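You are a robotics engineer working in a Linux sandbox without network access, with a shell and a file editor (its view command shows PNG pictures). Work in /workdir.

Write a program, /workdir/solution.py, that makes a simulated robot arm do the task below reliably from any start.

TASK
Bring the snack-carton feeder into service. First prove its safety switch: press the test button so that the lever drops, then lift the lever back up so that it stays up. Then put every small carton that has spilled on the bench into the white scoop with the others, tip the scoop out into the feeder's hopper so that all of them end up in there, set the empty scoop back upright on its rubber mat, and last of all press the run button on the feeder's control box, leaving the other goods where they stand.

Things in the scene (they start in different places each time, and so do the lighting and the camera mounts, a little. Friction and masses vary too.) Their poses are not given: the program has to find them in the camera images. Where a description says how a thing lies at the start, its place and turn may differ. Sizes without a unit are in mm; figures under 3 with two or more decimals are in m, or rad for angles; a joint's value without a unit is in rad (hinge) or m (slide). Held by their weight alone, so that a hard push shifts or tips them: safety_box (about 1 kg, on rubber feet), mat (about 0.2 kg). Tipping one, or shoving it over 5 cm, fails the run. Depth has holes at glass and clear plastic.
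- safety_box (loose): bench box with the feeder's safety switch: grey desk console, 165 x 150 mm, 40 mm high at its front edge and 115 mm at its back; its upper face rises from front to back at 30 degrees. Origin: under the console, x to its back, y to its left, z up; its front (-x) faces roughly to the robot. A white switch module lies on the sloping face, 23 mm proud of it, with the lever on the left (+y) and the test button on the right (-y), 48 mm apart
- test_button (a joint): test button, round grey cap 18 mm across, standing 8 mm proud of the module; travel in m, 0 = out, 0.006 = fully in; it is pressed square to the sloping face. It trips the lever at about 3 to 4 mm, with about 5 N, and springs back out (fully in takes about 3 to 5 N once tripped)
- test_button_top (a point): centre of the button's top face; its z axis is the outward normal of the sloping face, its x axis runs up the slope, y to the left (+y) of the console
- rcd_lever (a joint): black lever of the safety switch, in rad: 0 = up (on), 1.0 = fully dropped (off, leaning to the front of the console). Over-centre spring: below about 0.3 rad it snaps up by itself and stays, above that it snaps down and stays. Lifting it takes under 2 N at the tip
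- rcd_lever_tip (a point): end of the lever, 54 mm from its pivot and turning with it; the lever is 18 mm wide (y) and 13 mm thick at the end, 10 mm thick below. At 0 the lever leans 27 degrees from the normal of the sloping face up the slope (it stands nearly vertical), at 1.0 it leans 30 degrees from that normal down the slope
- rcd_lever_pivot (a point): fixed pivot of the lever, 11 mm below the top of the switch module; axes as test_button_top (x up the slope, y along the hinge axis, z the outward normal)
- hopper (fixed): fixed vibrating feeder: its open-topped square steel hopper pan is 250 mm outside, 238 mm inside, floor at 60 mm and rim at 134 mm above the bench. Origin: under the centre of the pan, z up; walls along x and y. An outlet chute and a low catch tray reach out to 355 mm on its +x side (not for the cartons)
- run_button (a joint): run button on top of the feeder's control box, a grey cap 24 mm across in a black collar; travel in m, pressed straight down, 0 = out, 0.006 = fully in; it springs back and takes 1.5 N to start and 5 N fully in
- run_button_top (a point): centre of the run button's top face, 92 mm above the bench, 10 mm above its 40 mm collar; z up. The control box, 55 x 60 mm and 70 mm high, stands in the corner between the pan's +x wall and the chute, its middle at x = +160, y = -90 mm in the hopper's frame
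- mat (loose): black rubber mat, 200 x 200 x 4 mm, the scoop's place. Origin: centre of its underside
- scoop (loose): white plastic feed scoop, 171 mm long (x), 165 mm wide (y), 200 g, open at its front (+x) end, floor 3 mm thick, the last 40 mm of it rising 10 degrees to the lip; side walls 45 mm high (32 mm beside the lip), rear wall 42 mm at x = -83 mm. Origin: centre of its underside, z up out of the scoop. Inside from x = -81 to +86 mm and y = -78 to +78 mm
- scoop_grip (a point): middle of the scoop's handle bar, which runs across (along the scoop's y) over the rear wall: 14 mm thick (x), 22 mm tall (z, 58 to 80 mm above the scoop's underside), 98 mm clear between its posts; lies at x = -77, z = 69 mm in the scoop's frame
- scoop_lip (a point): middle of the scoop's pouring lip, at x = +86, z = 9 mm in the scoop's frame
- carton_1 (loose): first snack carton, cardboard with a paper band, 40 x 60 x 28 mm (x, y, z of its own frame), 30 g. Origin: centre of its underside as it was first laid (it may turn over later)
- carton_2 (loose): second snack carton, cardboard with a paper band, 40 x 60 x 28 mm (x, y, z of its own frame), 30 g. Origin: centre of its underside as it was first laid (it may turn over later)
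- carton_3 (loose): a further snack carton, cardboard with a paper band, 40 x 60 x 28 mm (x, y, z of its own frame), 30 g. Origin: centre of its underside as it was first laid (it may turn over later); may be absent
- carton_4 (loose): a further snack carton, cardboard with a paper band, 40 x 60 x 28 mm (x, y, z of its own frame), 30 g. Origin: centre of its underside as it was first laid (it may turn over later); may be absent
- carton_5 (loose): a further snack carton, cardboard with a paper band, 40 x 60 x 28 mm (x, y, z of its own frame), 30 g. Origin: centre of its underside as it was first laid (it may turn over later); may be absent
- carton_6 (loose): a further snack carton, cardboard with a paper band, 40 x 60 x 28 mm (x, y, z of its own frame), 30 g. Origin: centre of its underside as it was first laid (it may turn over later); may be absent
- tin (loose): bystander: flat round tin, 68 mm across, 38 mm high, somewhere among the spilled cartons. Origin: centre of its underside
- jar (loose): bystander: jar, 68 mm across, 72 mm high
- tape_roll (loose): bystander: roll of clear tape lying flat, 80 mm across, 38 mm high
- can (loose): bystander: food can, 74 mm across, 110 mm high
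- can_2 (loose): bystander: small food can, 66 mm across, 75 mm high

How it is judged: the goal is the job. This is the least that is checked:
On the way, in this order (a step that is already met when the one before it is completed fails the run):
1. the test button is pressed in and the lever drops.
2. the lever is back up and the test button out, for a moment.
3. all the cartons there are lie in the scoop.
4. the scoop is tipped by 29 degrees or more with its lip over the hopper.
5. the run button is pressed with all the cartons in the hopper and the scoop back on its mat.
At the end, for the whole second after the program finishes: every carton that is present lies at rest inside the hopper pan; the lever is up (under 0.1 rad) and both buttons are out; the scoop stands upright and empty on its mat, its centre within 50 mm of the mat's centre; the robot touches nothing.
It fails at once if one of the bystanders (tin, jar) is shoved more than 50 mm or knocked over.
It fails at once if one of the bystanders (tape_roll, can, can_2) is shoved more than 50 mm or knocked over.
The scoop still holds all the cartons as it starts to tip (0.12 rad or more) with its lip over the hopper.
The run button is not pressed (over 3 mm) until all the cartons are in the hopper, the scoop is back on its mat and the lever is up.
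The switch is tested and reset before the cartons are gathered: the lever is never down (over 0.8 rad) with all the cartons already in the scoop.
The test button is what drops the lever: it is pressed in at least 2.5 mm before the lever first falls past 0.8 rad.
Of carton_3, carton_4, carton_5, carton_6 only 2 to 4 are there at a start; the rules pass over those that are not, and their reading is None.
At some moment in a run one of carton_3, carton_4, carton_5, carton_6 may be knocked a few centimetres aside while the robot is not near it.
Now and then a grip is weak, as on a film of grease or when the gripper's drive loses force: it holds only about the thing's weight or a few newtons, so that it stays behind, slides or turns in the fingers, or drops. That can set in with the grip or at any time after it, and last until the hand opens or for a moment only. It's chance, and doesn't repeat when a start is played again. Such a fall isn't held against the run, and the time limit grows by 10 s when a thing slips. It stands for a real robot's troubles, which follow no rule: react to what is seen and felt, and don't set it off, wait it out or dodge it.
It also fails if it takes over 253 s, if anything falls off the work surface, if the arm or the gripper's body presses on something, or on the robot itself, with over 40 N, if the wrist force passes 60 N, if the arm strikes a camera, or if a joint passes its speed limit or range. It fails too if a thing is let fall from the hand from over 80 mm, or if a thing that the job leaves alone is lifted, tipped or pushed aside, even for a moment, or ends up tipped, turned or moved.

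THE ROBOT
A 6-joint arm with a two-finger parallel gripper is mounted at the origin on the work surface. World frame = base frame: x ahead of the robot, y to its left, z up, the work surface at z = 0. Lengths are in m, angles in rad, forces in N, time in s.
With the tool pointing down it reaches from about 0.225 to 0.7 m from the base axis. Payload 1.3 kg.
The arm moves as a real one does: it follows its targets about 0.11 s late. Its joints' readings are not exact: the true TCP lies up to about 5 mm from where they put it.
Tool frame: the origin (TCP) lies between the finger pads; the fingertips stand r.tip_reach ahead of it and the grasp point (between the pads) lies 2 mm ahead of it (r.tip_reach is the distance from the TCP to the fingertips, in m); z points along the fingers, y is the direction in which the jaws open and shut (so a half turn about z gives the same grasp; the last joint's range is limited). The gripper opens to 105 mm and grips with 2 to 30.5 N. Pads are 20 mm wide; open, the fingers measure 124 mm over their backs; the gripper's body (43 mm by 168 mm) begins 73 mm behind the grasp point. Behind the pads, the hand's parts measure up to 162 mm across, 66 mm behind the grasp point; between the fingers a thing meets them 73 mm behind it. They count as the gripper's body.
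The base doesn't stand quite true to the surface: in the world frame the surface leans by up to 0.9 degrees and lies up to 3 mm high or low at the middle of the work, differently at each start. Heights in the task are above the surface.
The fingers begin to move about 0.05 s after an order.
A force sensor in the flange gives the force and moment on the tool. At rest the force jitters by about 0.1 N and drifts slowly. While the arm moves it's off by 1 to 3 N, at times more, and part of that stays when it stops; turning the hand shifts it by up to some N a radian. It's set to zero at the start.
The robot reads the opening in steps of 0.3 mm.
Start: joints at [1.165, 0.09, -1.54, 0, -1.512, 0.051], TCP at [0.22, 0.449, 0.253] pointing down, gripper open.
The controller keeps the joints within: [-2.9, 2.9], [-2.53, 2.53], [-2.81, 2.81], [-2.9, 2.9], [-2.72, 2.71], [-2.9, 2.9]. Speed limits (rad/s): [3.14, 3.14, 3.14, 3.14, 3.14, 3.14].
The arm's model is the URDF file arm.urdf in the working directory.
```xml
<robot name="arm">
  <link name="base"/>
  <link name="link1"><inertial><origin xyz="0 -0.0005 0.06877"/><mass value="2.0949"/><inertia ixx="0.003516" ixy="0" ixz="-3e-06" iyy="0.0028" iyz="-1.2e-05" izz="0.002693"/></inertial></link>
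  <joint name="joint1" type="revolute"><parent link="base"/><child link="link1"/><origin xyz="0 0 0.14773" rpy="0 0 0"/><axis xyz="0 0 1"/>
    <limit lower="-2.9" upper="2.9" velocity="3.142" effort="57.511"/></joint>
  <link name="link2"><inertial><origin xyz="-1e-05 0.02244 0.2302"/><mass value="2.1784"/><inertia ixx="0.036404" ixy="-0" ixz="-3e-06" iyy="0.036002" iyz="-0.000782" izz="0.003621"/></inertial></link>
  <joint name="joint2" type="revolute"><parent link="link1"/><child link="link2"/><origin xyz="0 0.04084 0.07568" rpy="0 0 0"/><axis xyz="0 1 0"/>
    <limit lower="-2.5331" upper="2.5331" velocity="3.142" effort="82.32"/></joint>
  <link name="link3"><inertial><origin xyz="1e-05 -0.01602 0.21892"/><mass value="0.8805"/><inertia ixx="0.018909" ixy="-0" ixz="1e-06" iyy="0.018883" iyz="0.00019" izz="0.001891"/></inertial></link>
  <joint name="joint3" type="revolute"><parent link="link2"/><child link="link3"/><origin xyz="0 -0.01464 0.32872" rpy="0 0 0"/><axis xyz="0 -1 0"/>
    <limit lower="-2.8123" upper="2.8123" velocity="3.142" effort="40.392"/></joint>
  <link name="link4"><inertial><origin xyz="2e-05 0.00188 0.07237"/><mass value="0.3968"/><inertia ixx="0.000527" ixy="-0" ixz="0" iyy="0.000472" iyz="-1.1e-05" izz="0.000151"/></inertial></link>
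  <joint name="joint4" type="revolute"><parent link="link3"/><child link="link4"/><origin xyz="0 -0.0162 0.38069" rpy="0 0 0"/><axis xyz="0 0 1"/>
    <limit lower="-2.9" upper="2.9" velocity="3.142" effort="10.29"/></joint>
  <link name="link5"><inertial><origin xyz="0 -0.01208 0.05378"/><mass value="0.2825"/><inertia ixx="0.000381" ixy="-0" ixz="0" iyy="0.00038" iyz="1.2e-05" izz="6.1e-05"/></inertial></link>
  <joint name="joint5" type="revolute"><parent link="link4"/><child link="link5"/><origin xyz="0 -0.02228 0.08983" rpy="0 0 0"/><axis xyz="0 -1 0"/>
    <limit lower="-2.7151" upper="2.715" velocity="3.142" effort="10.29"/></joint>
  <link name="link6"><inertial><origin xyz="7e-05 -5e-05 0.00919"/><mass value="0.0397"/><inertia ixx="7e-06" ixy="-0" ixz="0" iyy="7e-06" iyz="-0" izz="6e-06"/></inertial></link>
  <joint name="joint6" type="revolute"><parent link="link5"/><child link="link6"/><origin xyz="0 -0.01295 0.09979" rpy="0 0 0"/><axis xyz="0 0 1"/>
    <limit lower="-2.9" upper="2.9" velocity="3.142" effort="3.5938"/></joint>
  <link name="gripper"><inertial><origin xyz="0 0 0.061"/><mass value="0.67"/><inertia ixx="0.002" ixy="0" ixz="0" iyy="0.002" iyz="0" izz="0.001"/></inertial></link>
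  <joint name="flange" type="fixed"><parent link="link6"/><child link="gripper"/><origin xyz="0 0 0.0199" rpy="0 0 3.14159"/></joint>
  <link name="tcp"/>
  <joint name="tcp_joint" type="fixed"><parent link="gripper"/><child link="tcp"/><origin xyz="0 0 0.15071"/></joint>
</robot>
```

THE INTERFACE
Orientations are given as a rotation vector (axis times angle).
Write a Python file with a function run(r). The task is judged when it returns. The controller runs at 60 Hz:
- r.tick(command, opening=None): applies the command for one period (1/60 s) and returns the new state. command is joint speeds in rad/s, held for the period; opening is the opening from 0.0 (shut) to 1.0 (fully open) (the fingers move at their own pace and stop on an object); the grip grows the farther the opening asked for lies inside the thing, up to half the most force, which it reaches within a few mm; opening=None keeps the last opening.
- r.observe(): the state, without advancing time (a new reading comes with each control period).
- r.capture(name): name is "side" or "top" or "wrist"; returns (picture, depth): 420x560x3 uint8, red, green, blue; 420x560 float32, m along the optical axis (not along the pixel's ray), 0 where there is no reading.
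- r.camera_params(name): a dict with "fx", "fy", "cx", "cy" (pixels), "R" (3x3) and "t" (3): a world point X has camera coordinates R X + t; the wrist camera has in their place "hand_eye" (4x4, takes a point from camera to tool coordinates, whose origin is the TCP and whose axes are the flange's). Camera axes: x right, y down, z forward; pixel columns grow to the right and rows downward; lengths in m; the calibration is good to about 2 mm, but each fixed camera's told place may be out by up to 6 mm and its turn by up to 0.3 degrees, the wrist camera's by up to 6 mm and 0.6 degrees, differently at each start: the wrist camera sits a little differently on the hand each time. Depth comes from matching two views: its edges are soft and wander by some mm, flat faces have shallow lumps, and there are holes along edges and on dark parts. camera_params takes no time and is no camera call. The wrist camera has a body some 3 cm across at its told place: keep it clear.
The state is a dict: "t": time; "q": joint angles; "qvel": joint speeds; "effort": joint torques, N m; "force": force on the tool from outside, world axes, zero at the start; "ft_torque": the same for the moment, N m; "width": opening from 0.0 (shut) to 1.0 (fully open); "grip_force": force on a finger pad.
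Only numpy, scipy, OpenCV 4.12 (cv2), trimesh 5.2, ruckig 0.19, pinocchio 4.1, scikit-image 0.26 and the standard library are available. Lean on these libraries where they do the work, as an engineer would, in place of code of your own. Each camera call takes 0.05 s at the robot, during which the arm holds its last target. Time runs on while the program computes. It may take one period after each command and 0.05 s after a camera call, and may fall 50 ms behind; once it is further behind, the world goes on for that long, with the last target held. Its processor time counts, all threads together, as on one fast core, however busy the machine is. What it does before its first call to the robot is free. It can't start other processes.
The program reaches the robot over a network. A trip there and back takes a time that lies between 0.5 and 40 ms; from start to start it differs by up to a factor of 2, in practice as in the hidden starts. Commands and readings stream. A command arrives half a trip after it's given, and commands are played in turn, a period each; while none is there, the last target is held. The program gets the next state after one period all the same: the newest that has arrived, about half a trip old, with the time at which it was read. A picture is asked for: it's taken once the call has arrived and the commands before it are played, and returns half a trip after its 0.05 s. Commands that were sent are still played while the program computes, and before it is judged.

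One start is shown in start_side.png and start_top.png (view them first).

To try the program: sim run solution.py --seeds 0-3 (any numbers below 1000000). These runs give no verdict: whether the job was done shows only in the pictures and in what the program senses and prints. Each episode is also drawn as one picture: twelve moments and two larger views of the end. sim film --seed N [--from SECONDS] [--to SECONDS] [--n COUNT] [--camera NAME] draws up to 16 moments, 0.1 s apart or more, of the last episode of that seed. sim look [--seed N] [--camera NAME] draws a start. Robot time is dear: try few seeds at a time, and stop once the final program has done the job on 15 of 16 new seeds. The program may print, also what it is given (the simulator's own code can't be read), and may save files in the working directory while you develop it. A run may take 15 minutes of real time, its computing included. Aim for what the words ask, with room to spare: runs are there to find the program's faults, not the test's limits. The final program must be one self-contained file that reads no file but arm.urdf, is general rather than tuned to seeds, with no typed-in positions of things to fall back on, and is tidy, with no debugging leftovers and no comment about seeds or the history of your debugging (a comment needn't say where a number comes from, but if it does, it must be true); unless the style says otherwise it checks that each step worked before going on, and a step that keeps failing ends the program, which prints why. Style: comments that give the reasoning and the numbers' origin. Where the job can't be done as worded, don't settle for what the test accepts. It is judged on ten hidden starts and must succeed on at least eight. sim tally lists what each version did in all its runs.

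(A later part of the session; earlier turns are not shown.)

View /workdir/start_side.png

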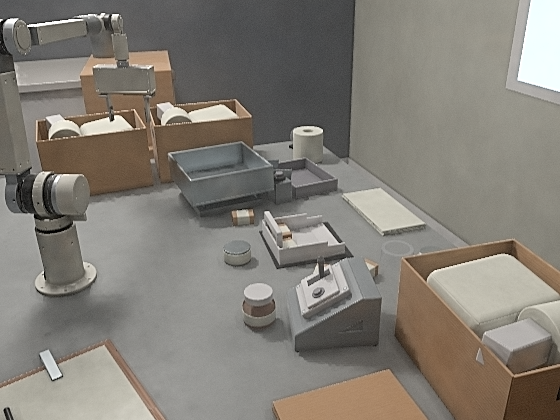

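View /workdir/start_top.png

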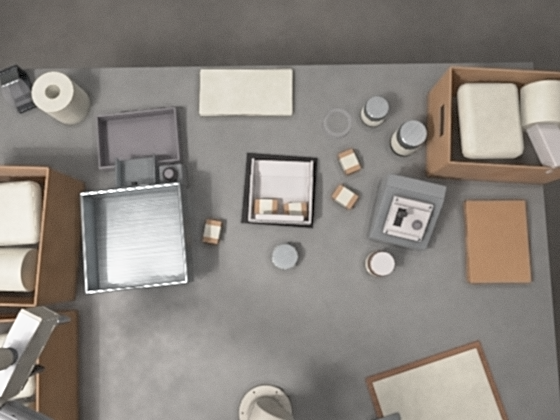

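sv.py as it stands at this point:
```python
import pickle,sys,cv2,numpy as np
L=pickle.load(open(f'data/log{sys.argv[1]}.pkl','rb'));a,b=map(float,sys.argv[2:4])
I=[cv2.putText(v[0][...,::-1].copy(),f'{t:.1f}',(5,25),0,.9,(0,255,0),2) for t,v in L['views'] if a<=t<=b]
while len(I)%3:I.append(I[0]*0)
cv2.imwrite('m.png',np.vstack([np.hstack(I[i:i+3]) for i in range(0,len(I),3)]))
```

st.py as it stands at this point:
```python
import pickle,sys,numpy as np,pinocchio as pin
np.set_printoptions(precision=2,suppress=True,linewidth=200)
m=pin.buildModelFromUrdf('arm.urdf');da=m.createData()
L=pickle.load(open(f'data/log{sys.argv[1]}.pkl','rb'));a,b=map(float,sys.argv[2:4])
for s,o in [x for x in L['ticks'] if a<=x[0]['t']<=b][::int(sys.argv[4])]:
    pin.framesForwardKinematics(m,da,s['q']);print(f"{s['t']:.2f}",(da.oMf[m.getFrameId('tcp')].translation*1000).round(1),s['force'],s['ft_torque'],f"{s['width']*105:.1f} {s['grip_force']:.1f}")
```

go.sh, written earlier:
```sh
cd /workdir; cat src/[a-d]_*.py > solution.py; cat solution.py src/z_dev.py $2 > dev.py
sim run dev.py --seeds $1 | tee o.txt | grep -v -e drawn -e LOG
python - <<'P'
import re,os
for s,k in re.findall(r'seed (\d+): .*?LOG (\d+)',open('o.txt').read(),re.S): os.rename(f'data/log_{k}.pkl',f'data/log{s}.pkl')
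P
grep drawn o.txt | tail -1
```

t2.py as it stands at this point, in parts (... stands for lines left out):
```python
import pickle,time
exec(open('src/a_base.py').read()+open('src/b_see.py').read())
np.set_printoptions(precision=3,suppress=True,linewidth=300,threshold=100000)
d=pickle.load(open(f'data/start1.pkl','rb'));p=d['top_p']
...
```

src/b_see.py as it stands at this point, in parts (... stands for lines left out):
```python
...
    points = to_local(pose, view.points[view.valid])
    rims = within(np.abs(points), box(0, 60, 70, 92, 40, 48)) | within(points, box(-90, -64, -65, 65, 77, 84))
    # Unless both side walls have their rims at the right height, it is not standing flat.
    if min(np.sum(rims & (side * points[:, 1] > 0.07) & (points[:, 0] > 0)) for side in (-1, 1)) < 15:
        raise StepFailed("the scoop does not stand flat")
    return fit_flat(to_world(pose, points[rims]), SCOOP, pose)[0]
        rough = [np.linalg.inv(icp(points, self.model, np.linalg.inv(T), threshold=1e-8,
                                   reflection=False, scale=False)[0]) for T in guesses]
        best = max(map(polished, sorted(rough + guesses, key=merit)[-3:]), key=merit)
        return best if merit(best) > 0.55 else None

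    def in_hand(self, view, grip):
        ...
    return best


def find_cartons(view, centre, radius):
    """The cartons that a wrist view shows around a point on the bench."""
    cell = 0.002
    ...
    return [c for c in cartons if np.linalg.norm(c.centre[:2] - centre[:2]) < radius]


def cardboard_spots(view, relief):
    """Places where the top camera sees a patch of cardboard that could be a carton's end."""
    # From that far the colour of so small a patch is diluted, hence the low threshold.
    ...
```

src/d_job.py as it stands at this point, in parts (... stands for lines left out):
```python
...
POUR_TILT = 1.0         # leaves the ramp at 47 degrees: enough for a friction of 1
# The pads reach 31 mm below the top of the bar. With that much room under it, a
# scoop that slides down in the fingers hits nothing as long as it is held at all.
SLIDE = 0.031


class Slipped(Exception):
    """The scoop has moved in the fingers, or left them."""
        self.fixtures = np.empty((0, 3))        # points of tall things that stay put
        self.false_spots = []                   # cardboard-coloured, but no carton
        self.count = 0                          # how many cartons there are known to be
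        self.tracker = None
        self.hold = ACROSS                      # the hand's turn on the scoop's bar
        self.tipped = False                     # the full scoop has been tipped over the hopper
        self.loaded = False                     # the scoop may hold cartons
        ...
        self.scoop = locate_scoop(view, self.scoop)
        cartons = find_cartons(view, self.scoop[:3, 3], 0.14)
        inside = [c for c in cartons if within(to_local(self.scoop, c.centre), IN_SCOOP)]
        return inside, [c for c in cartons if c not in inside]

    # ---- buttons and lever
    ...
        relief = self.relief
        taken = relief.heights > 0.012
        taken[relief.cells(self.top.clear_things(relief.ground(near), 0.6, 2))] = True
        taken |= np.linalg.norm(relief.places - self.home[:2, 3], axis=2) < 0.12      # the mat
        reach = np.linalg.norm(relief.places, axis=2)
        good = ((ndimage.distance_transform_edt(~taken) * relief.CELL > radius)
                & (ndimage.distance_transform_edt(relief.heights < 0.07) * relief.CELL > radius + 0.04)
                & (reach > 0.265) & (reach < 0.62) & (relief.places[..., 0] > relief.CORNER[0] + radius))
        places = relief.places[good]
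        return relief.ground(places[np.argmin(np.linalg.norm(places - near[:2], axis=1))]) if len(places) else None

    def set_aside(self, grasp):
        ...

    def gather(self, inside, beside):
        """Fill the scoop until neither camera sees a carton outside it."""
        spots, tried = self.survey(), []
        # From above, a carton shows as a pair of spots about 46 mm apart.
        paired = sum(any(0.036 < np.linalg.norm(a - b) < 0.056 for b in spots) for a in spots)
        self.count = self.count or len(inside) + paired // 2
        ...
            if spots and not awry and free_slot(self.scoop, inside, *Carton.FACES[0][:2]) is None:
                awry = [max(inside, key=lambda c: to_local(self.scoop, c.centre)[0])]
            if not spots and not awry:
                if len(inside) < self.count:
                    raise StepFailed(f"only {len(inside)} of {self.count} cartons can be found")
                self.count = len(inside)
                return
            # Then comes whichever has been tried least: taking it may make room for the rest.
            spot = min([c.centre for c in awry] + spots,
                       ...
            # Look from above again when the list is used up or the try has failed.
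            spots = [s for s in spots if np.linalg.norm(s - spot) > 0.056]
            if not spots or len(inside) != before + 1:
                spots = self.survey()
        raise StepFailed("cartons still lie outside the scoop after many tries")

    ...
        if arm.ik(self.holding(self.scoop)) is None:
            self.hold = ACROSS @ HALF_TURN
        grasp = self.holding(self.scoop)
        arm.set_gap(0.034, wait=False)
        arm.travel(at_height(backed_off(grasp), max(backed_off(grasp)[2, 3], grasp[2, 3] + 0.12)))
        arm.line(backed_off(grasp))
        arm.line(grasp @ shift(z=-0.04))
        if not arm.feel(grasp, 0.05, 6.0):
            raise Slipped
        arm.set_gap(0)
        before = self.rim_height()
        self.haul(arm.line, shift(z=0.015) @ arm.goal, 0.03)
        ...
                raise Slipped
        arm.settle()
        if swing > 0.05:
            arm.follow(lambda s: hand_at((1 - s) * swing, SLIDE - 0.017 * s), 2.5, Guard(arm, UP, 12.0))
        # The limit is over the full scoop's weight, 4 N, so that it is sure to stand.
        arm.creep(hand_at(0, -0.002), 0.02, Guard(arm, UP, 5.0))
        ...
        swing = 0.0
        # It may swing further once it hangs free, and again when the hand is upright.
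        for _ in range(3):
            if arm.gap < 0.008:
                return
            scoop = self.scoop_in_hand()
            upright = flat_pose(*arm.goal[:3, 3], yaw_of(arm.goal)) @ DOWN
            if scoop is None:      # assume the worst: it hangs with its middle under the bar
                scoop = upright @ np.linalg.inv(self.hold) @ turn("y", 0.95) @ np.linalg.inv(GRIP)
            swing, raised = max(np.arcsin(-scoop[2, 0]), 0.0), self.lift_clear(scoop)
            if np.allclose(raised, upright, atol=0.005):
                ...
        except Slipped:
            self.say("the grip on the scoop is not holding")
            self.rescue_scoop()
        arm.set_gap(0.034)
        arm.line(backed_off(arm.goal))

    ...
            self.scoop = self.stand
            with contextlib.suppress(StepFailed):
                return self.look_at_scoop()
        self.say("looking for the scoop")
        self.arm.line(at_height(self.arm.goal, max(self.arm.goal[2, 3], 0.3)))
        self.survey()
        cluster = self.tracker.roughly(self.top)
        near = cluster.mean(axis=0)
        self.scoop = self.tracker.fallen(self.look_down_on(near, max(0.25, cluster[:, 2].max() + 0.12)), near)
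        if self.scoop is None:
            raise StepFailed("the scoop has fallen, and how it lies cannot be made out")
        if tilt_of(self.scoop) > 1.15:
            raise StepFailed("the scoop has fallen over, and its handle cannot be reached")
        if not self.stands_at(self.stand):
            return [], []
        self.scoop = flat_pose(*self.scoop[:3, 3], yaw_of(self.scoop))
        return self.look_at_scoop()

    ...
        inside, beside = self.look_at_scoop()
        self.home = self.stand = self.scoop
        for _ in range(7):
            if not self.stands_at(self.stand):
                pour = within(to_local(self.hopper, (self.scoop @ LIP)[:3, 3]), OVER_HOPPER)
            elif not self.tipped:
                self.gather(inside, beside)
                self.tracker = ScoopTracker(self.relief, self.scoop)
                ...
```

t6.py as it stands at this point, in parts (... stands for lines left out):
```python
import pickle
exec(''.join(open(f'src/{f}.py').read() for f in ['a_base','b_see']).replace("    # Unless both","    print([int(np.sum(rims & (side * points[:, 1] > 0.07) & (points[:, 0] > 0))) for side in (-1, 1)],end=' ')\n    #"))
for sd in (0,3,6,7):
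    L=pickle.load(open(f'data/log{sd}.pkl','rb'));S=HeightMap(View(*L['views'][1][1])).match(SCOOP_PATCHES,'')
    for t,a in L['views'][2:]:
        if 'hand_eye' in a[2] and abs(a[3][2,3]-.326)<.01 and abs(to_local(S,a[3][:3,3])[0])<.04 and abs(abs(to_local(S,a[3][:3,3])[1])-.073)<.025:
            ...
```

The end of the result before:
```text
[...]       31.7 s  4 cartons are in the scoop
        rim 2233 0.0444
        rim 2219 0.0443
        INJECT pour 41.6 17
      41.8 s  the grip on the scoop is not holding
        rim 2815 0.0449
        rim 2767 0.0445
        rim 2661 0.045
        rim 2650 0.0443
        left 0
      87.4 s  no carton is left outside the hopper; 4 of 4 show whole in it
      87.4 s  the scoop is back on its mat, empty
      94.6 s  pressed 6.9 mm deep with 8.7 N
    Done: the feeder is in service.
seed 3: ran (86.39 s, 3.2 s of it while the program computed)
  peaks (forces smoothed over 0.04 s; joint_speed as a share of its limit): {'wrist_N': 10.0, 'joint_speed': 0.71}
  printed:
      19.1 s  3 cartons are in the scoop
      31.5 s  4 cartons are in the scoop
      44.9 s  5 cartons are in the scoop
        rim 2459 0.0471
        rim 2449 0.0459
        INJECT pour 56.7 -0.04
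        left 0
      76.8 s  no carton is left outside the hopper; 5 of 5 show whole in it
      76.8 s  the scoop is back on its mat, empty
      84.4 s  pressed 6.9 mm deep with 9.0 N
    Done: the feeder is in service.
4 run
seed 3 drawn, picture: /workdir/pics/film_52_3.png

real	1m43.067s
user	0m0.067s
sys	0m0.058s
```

```bash
cd /workdir; python - <<'E'
import re
s=open('src/inj1.py').read()
s=re.sub(r'PLAN = .*',"PLAN = {46331: [('pour', 1, 4.0, 30, 20)], 24460: [('pour', 1, 0.4, 30, 18)], 58483: [('pour', 1, 0.0, 30, 21.5)], 35234: [('pour', 1, 1.0, 30, 27)]}",s)
s=re.sub(r"return max\(st\['width'\] \+ w.*","return (14 + (w - 14) * min((st['t'] - a) / .4, 1)) / 105 if st['t'] < a + .5 or st['grip_force'] > .3 else k.__setitem__(1, -1) or 0",s)
open('src/inj1.py','w').write(s)
E
time bash go.sh 0-3 src/inj1.py | grep -v -e '  grasp.* 0.4  ' -e rim
```

```text
seed 0: ran (93.86 s, 3.95 s of it while the program computed)
  peaks (forces smoothed over 0.04 s; joint_speed as a share of its limit): {'wrist_N': 18.96, 'joint_speed': 0.72}
  printed:
      18.4 s  3 cartons are in the scoop
        grasp [0.4698 0.1957 0.0184] 0.04 0.06 [ 4.1854  0.06    0.0064 -0.9659]
      24.9 s  moving a carton into the open, to take it afresh
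      42.4 s  4 cartons are in the scoop
      56.3 s  5 cartons are in the scoop
        INJECT pour 70.0 20
      70.3 s  the grip on the scoop is not holding
        in hand None
      73.8 s  looking for the scoop
        fallen [0.4332 0.2897 0.1084] (array([0.4001, 0.3323, 0.0748]), np.float64(0.14998367907409102), np.float64(1.6577227167197497))
      80.0 s  the grip on the scoop is not holding
      80.7 s  looking for the scoop
        fallen [0.4252 0.2912 0.1091] (array([0.4005, 0.3324, 0.0732]), np.float64(0.12372405905812571), np.float64(1.6567803259912117))
      87.4 s  the grip on the scoop is not holding
      88.1 s  looking for the scoop
        fallen [0.4634 0.3445 0.0976] None
    Stopped: the scoop has fallen, and how it lies cannot be made out.
seed 1: ran (101.87 s, 3.6 s of it while the program computed)
  peaks (forces smoothed over 0.04 s; joint_speed as a share of its limit): {'wrist_N': 27.93, 'joint_speed': 0.71}
  printed:
      17.4 s  3 cartons are in the scoop
      29.7 s  4 cartons are in the scoop
      43.0 s  5 cartons are in the scoop
        INJECT pour 53.2 18
      53.5 s  the grip on the scoop is not holding
        in hand [-0.0011  0.0023 -0.0014 -0.0083  0.246   0.0059]
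        in hand [-0.001   0.0023 -0.0013 -0.0075  0.2466  0.0046]
        left 0
      92.7 s  no carton is left outside the hopper; 5 of 5 show whole in it
      92.7 s  the scoop is back on its mat, empty
      99.8 s  pressed 6.7 mm deep with 9.0 N
    Done: the feeder is in service.
seed 2: ran (49.48 s, 2.1 s of it while the program computed)
  peaks (forces smoothed over 0.04 s; joint_speed as a share of its limit): {'wrist_N': 3.21, 'joint_speed': 0.72}
  printed:
      18.1 s  3 cartons are in the scoop
      31.6 s  4 cartons are in the scoop
        INJECT pour 41.3 21.5
      41.5 s  the grip on the scoop is not holding
        in hand None
    Stopped: only 3 of 4 cartons can be found.
seed 3: ran (124.94 s, 5.21 s of it while the program computed)
  peaks (forces smoothed over 0.04 s; joint_speed as a share of its limit): {'wrist_N': 7.94, 'joint_speed': 0.72}
  printed:
      18.9 s  3 cartons are in the scoop
      31.4 s  4 cartons are in the scoop
      37.3 s  the carton slipped out of the fingers
      39.9 s  4 cartons are in the scoop
        grasp [ 0.3831 -0.2428  0.0072] 0.04 0.06 [ 0.8     0.04    0.0106 -1.    ]
      55.9 s  5 cartons are in the scoop
        INJECT pour 67.2 27
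      67.3 s  the grip on the scoop is not holding
        in hand None
      70.4 s  looking for the scoop
        fallen [0.546  0.0222 0.0286] (array([0.5288, 0.0274, 0.0063]), np.float64(0.07824446698439165), np.float64(0.5648661458301322))
     103.0 s  moving a carton into the open, to take it afresh
     109.6 s  3 cartons are in the scoop
    Stopped: the scoop does not stand flat.
4 run
seed 3 drawn, picture: /workdir/pics/film_56_3.png

real	2m23.529s
user	0m0.083s
sys	0m0.040s
```

```bash
cd /workdir; python sv.py 0 70 95; cp m.png a.png; python sv.py 2 41 50; cp m.png b.png;  python -c "
import cv2,numpy as np;cv2.imwrite('m2.png',np.vstack([cv2.imread(f+'.png') for f in 'ab']))"; python sv.py 3 70 125; python -c "
import cv2;I=cv2.imread('m.png');cv2.imwrite('m.png',cv2.resize(I,None,fx=.85,fy=.85))"; tail -22 o.txt
```

View /workdir/m2.png

View /workdir/m.png

```text
        grasp [ 0.3831 -0.2428  0.0072] 0.04 0.06 [ 0.8     0.04    0.0106 -1.    ]
      55.9 s  5 cartons are in the scoop
        rim 2282 0.047
        rim 2307 0.0458
        INJECT pour 67.2 27
      67.3 s  the grip on the scoop is not holding
        in hand None
      70.4 s  looking for the scoop
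        fallen [0.546  0.0222 0.0286] (array([0.5288, 0.0274, 0.0063]), np.float64(0.07824446698439165), np.float64(0.5648661458301322))
        rim 2586 0.0488
        rim 2553 0.0487
        grasp [ 0.1418 -0.4708  0.0457] 0.028 0.06 [ 0.4    0.028  0.009 -1.   ]
     103.0 s  moving a carton into the open, to take it afresh
     109.6 s  3 cartons are in the scoop
        grasp [ 0.3612 -0.0715  0.0079] 0.04 0.06 [ 0.4     0.04    0.0986 -1.    ]
    Stopped: the scoop does not stand flat.
    LOG 35234
seed 0 drawn, picture: /workdir/pics/film_56_0.png
seed 1 drawn, picture: /workdir/pics/film_56_1.png
seed 2 drawn, picture: /workdir/pics/film_56_2.png
seed 3 drawn, picture: /workdir/pics/film_56_3.png
4 run
```

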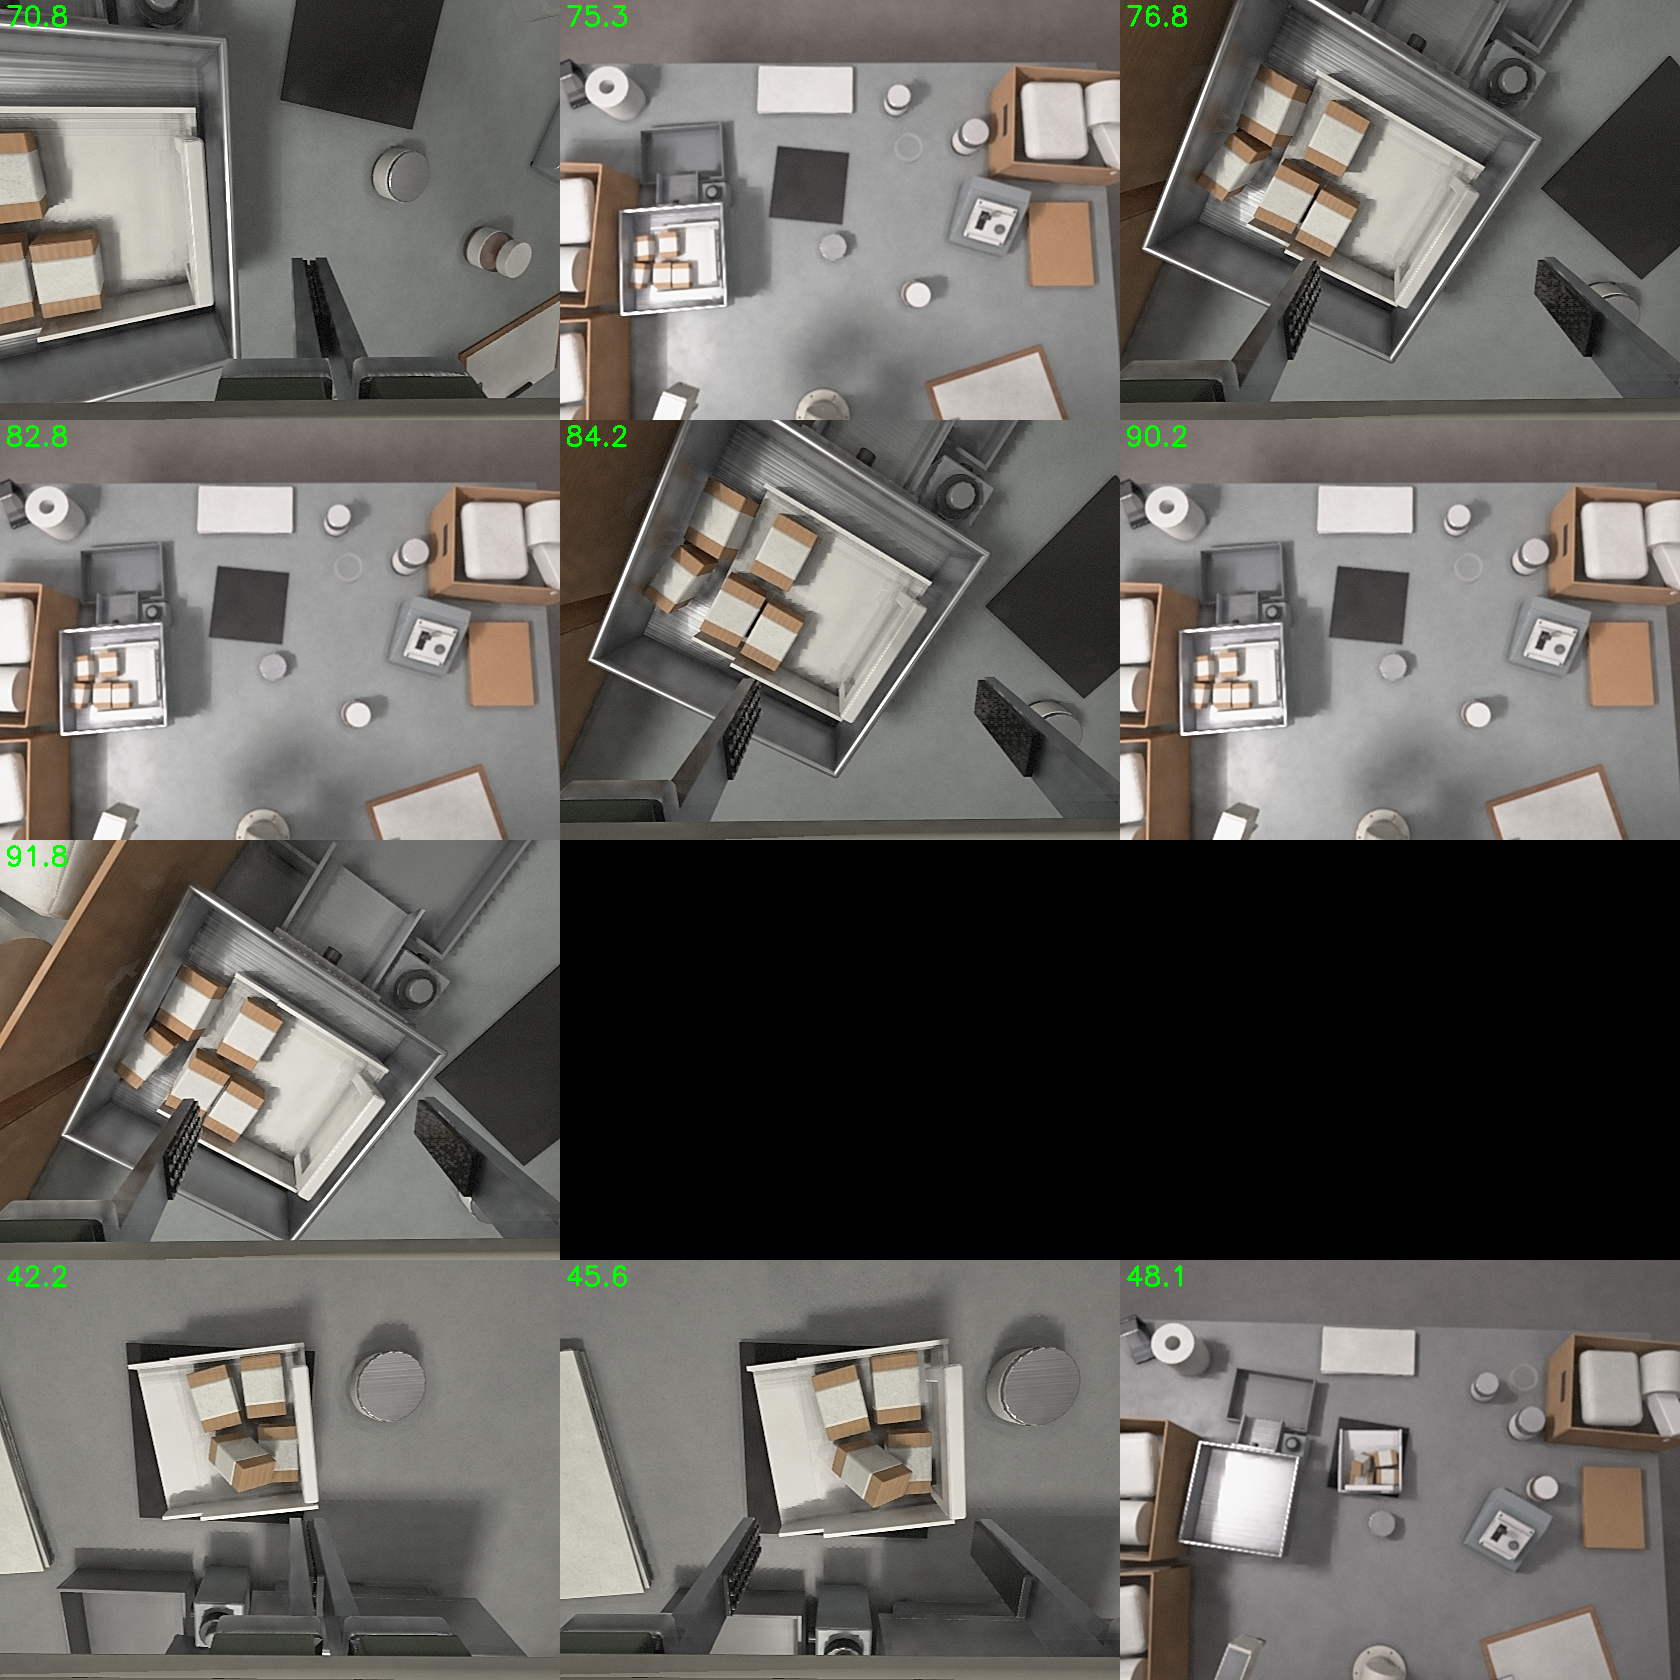

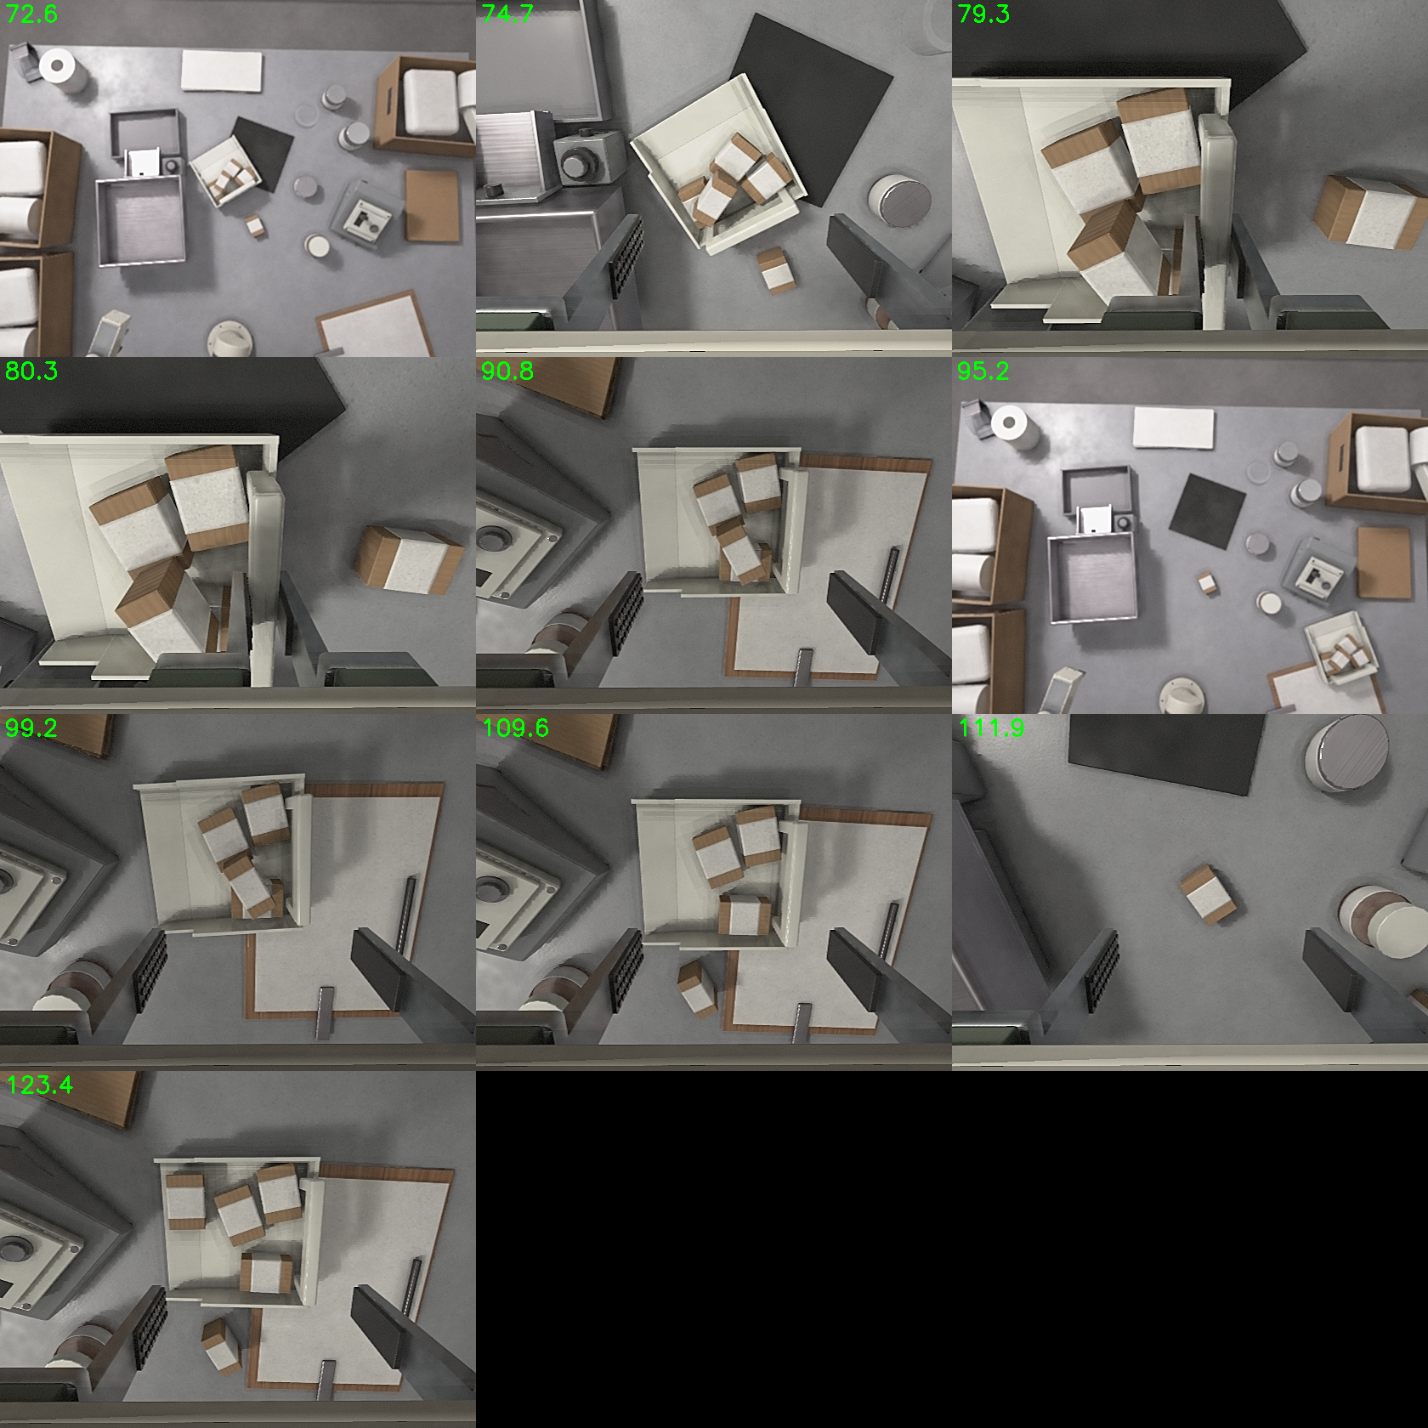

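```bash
cd /workdir; python st.py 3 118.5 123.4 12; python - <<'E'
def rep(a,b):
    global s
    assert a in s,a
    s=s.replace(a,b)
s=open('src/b_see.py').read()
a=s.index("def find_cartons");b=s.index("def cardboard_spots")
s=s[:a]+'''def carton_faces(view, mask, frame):
    """Cartons with a face in the mask that is roughly parallel to the frame's xy plane."""
    cell = 0.002
    labels, _ = ndimage.label(mask & view.facing(frame[:3, 2], 0.72))
    cartons = []
    for label in np.flatnonzero(np.bincount(labels[view.brown & (labels > 0)]) > 100):
        points, is_brown = to_local(frame, view.points[labels == label]), view.brown[labels == label]
        if is_brown.mean() > 0.85 and np.ptp(points[:, :2], axis=0).max() > 0.07:
            continue      # a large brown sheet without a band is no carton
        corner = points[:, :2].min(axis=0)
        cells = np.round((points[:, :2] - corner) / cell).astype(int)
        left = np.ones(len(points), bool)
        for size in Carton.FACES:
            while (left & is_brown).sum() > 100:
                masks = np.zeros((2, *(cells.max(axis=0) + 1)), np.float32)
                masks[0][tuple(cells[left].T)] = is_brown[left]
                masks[1][tuple(cells[left].T)] = ~is_brown[left]
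                score, at, yaw = match_face(*masks, cell, *size[:2])
                if score < 0.72:      # a 28 mm side fills two thirds of a 40 mm face
                    break
                top = flat_pose(*(corner + np.array(at) * cell), 0, yaw)
                local = to_local(top, points)
                on_face = left & np.all(np.abs(local[:, :2]) < np.array(size[:2]) / 2, axis=1)
                left &= ~on_face
                a, b, z = np.linalg.lstsq(np.c_[local[on_face, :2], np.ones(on_face.sum())],
                                          local[on_face, 2], rcond=None)[0]
                top = top @ shift(z=z)
                if np.hypot(a, b) > 0.12:      # more slope than the depth's lumps account for
                    top = top @ turn("y", -np.arctan(a)) @ turn("x", np.arctan(b))
                cartons.append(Carton(frame @ top, size))
    return cartons


def unclaimed(view, mask, cartons):
    """The part of a mask that is on none of the cartons."""
    mask = mask.copy()
    for carton in cartons:
        half = np.array([carton.width, carton.length, carton.height]) / 2
        mask[mask] = ~within(to_local(carton.top, view.points[mask]), (-UP * half[2], half + 0.005))
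    return mask


def find_cartons(view, centre, radius):
    """The cartons that a wrist view shows around a point on the bench."""
    near = ((np.linalg.norm(view.points[..., :2] - centre[:2], axis=2) < radius + 0.04)
            & (view.points[..., 2] > centre[2] + 0.014))
    cartons = carton_faces(view, near, np.eye(4))
    # Sloping cardboard that is left over may be a leaning carton: look at it square on.
    labels, _ = ndimage.label(unclaimed(view, near & view.brown & view.facing(UP, 0.55), cartons))
    for label in np.flatnonzero(np.bincount(labels[labels > 0]) > 150):
        normal = unit(np.median(view.normals[labels == label], axis=0))
        if normal[2] < 0.95:
            frame = turn("z", np.arctan2(normal[1], normal[0])) @ turn("y", np.arccos(normal[2]))
            cartons += carton_faces(view, unclaimed(view, near & view.facing(normal, 0.8), cartons), frame)
    return [c for c in cartons if np.linalg.norm(c.centre[:2] - centre[:2]) < radius]


'''+s[b:]
rep('''    if min(np.sum(rims & (side * points[:, 1] > 0.07) & (points[:, 0] > 0)) for side in (-1, 1)) < 15:''','''    if min(within(points * [1, side, 1], box(0, 50, 70, 92, 36, 52)).sum() for side in (-1, 1)) < 15:''')
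open('src/b_see.py','w').write(s)

s=open('src/d_job.py').read()
rep('''        taken |= np.linalg''','''        taken[relief.cells(self.top.points[self.top.valid & self.top.brown])] = True      # flat boards
        taken |= np.linalg''')
rep("> radius + 0.04)","> max(radius, 0.115))")
rep('''                & (reach > 0.265) & (reach < 0.62) & (relief.places[..., 0] > relief.CORNER[0] + radius))
        places = relief.places[good]
        return relief.ground(places[np.argmin(np.linalg.norm(places - near[:2], axis=1))]) if len(places) else None''','''                & (reach > 0.265) & (reach < 0.62) & (distance < 0.45))
        return relief.ground(relief.places[good][np.argmin(distance[good])]) if good.any() else None''')
rep('''        reach = np.linalg.norm(relief.places, axis=2)
''','''        reach, distance = (np.linalg.norm(relief.places - p, axis=2) for p in (0, near[:2]))
''')
rep('''        if not arm.feel(grasp, 0.05, 6.0):
            raise Slipped
''','''        if not arm.feel(grasp, 0.04, 5.0):
            # A fallen scoop may lie with its back to a wall. Pull it forward by the
            # top of its bar, to make room for the outer finger.
            arm.line(arm.goal @ shift(z=-0.002))
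            arm.set_gap(0)
            forward = 0.018 * unit(self.scoop[:3, 0] * [1, 1, 0])
            start = arm.pose
            arm.creep(shift(*forward) @ arm.goal, 0.015, Guard(arm, -unit(forward), 8.0))
            arm.set_gap(0.019)
            self.scoop = shift(*(arm.pose - start)[:3, 3]) @ self.scoop
            arm.feel(self.holding(self.scoop), 0.02, 5.0)
''')
rep("arm.set_gap(0.034, wait=False)","arm.set_gap(BAR_GAP, wait=False)");rep("arm.set_gap(0.034)","arm.set_gap(BAR_GAP)")
rep("SLIDE = 0.031\n","SLIDE = 0.031\nBAR_GAP = 0.028         # lets go of the bar in any turn: its diagonal is 26 mm\n")
rep("2.5, Guard(arm, UP, 12.0))","3.5, Guard(arm, UP, 8.0))")
rep('''[:3, 3]), OVER_HOPPER)
            elif''','''[:3, 3]), OVER_HOPPER)
            elif''')
rep('''        self.survey()
        cluster''','''        self.survey()
        cluster''')
rep('''        if not self.stands_at(self.stand):
            return [], []
''','''        # The mat is in view now. Cartons that are still in the scoop will leave with it.
        self.mat_clear = not any(within(to_local(self.home, s), box(-110, 110, -110, 110, -20, 120))
                                 and not within(to_local(self.scoop, s), box(-81, 81, -78, 78, 0, 120))
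                                 for s in cardboard_spots(self.top, self.relief))
        if not self.stands_at(self.stand):
            return [], []
''')
rep('''        self.say("looking for the scoop")
''','''        self.say("looking for the scoop")
''')
rep('''            if arm.gap < 0.008:
                return
            scoop = self.scoop_in_hand()
''','''            scoop = self.scoop_in_hand()
            if arm.gap < 0.008:
                return
''')
rep('''                if len(inside) < self.count:
                    raise StepFailed(f"only {len(inside)} of {self.count} cartons can be found")
                self.count = len(inside)
''','''                if len(inside) < self.count and not self.jumbled:
                    raise StepFailed(f"only {len(inside)} of {self.count} cartons can be found")
                self.count = max(self.count, len(inside))
''')
rep('''        return inside, [c for''','''        cardboard = to_local(self.scoop, view.points[unclaimed(view, view.brown & view.facing(UP, 0.5), cartons)])
        self.jumbled = within(cardboard, box(-81, 81, -78, 78, 10, 70)).sum() > 150
        return inside, [c for''')
rep('''        self.tracker = None
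''','''        self.jumbled = False                    # the scoop holds cardboard besides the cartons made out
        self.tracker = None
''')
rep('''        self.scoop = self.tracker.fallen(self.look_down_on(near, max(0.25, cluster[:, 2].max() + 0.12)), near)
        if self.scoop is None:
''','''        for height in max(0.25, cluster[:, 2].max() + 0.12) + np.array([0, 0.03, 0.06]):
            self.scoop = self.tracker.fallen(self.look_down_on(near, height), near)
            if self.scoop is not None:
                break
        else:
''')
open('src/d_job.py','w').write(s)
E
cat > t7.py <<'E'
import pickle,time
exec(''.join(open(f'src/{f}.py').read() for f in ['a_base','b_see']).replace("        return best if merit","        print('merit',merit(best),len(points),best[:3,3],tilt_of(best),yaw_of(best))\n        return best if merit"))
np.set_printoptions(precision=3,suppress=True)
def V(sd,t):
    L=pickle.load(open(f'data/log{sd}.pkl','rb'));return View(*min(L['views'],key=lambda v:abs(v[0]-t))[1])
for sd,t,c in ((2,45.6,(.56,.04,0)),(2,42.2,(.56,.04,0)),(3,74.7,(.53,.03,0)),(3,90.8,(.17,-.47,0)),(0,76.8,(.4,.35,.06))):
    v=V(sd,t);t0=time.time();C=find_cartons(v,np.array(c),.14);print(sd,t,time.time()-t0,[(k.centre,k.width,k.length,round(float(tilt_of(k.top)),2)) for k in C])
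L=pickle.load(open('data/log0.pkl','rb'));tops=[(t,a) for t,a in L['views'] if 'R' in a[2]]
m=HeightMap(View(*[a for t,a in tops if t<65][-1]));tr=ScoopTracker(m,m.match(SCOOP_PATCHES,''))
for t,n in ((76.8,[.433,.29,.108]),(84.2,[.425,.29,.109]),(91.8,[.4634,.3445,.0976])):
    v=V(0,t);tr.fallen(v,np.array(n))
P=tr.candidates(v);im=min(L['views'],key=lambda v:abs(v[0]-t))[1][0][...,::-1].copy()
for p in v.pixels(P).astype(int):cv2.circle(im,p,1,(0,0,255))
v=View(*tops[-1][1]);im2=tops[-1][1][0][...,::-1].copy()
for p in v.pixels(tr.candidates(v)).astype(int):cv2.circle(im2,p,0,(0,0,255))
cv2.imwrite('m.png',np.hstack([im,im2]))
E
python t7.py
```

View /workdir/m.png

```text
118.51 [ 247.2 -471.3  131.8] [-0.77 -3.62 -1.42] [-0.04  0.03 -0.02] 40.0 15.2
118.71 [ 241.7 -490.6  130.6] [-1.42 -3.46 -0.61] [-0.04  0.02 -0.02] 40.0 15.2
118.91 [ 240.2 -496.3  128.5] [-0.52 -2.03 -1.02] [-0.03  0.01 -0.01] 40.0 15.2
119.11 [ 240.8 -497.7  126.5] [-0.42 -3.27 -0.47] [-0.02  0.02 -0.01] 40.0 15.2
119.31 [ 241.3 -498.6   96.9] [-1.4  -3.74 -0.43] [-0.03  0.02 -0.01] 40.0 15.2
119.51 [ 240.3 -496.9   63.9] [-0.9  -3.18 -2.02] [-0.02  0.01 -0.01] 40.0 15.2
119.71 [ 240.5 -497.2   60.4] [-1.74 -3.68 -0.85] [-0.04  0.02 -0.02] 40.0 15.2
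119.91 [ 239.8 -496.1   59.1] [-0.82 -3.57 -1.23] [-0.03  0.01 -0.01] 40.0 15.2
120.11 [ 239.7 -496.    58.7] [-1.07 -3.13 -0.86] [-0.02  0.02 -0.01] 40.0 15.2
120.31 [ 240.  -496.7   57.5] [-1.25 -3.46 -1.12] [-0.03  0.02 -0.02] 40.0 15.2
120.51 [ 240.1 -496.9   48.7] [-1.51 -3.33 -0.3 ] [-0.03  0.02 -0.01] 40.0 15.2
120.71 [ 239.8 -496.2   35.9] [-1.18 -2.07 -1.09] [-0.03  0.02 -0.01] 40.0 15.2
120.91 [ 239.7 -496.1   27.7] [-1.06 -3.42 -1.1 ] [-0.03  0.01 -0.01] 40.0 15.2
121.11 [ 239.8 -496.2   25.5] [-1.34 -2.26 -1.27] [-0.02  0.03 -0.02] 40.0 15.2
121.31 [ 239.8 -496.3   25.6] [-1.36 -2.44 -0.76] [-0.02  0.01 -0.02] 44.5 0.0
121.51 [ 239.8 -496.3   25.6] [-1.29 -2.39 -0.71] [-0.02 -0.01 -0.01] 45.1 0.1
121.71 [ 239.  -494.9   25.7] [-0.92 -2.73 -1.24] [-0.02 -0.01 -0.01] 45.1 0.1
121.91 [ 238.5 -494.    47.6] [-1.61 -3.67 -1.16] [-0.03  0.01 -0.01] 45.1 0.0
122.11 [ 239.9 -496.5   65.2] [ 0.07 -3.41 -0.94] [-0.03  0.01 -0.01] 45.1 0.0
122.31 [ 238.8 -494.4   80. ] [-0.61 -4.31 -2.31] [-0.03  0.   -0.  ] 45.1 0.0
122.51 [ 239.6 -495.9  142.1] [-0.28 -1.77 -0.53] [-0.03  0.01 -0.01] 45.1 0.0
122.71 [ 240.5 -497.5  191. ] [-1.8  -2.75  0.54] [-0.03  0.01 -0.01] 45.1 0.0
122.91 [ 232.7 -496.6  195.7] [ 0.65 -3.7  -0.78] [-0.06 -0.1  -0.01] 69.6 0.0
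123.11 [ 178.3 -488.5  195.6] [-2.06 -2.28 -1.96] [-0.01  0.1  -0.01] 103.3 0.0
123.31 [ 162.5 -485.5  195.5] [-0.73 -3.68 -0.42] [-0.03  0.   -0.02] 104.9 0.0
2 45.6 0.47099876403808594 [(array([ 0.509, -0.015,  0.019]), 0.04, 0.06, 0.0), (array([ 0.56 , -0.007,  0.019]), 0.04, 0.06, 0.0), (array([0.494, 0.057, 0.014]), 0.028, 0.06, 0.0)]
2 42.2 0.43959879875183105 [(array([ 0.509, -0.015,  0.019]), 0.04, 0.06, 0.0), (array([ 0.559, -0.007,  0.019]), 0.04, 0.06, 0.0), (array([0.5  , 0.055, 0.019]), 0.04, 0.06, 0.0), (array([0.541, 0.055, 0.043]), 0.028, 0.04, 0.76)]
3 74.7 0.4824039936065674 [(array([0.537, 0.007, 0.018]), 0.04, 0.06, 0.0), (array([ 0.513, -0.037,  0.017]), 0.04, 0.06, 0.0), (array([0.494, 0.033, 0.05 ]), 0.028, 0.06, 0.0)]
3 90.8 0.465559720993042 [(array([ 0.144, -0.541,  0.011]), 0.04, 0.06, 0.0), (array([ 0.179, -0.505,  0.012]), 0.04, 0.06, 0.0), (array([ 0.141, -0.47 ,  0.046]), 0.028, 0.06, 0.0)]
0 76.8 0.27764344215393066 [(array([0.428, 0.442, 0.085]), 0.04, 0.06, 0.24), (array([0.436, 0.378, 0.085]), 0.04, 0.06, 0.0), (array([0.36 , 0.448, 0.093]), 0.04, 0.06, 0.0), (array([0.36 , 0.392, 0.087]), 0.04, 0.06, 0.18), (array([0.359, 0.345, 0.083]), 0.04, 0.06, 0.0)]
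merit -0.7798962513457962 272 [0.404 0.27  0.117] 1.0768904671317676 0.7053436534331583
merit -0.7503581501280372 282 [0.399 0.246 0.165] 1.1787315393549904 1.1994027586068803
merit -0.05853823873790598 270 [0.413 0.262 0.131] 1.127672070580144 -1.5467346025849926
```

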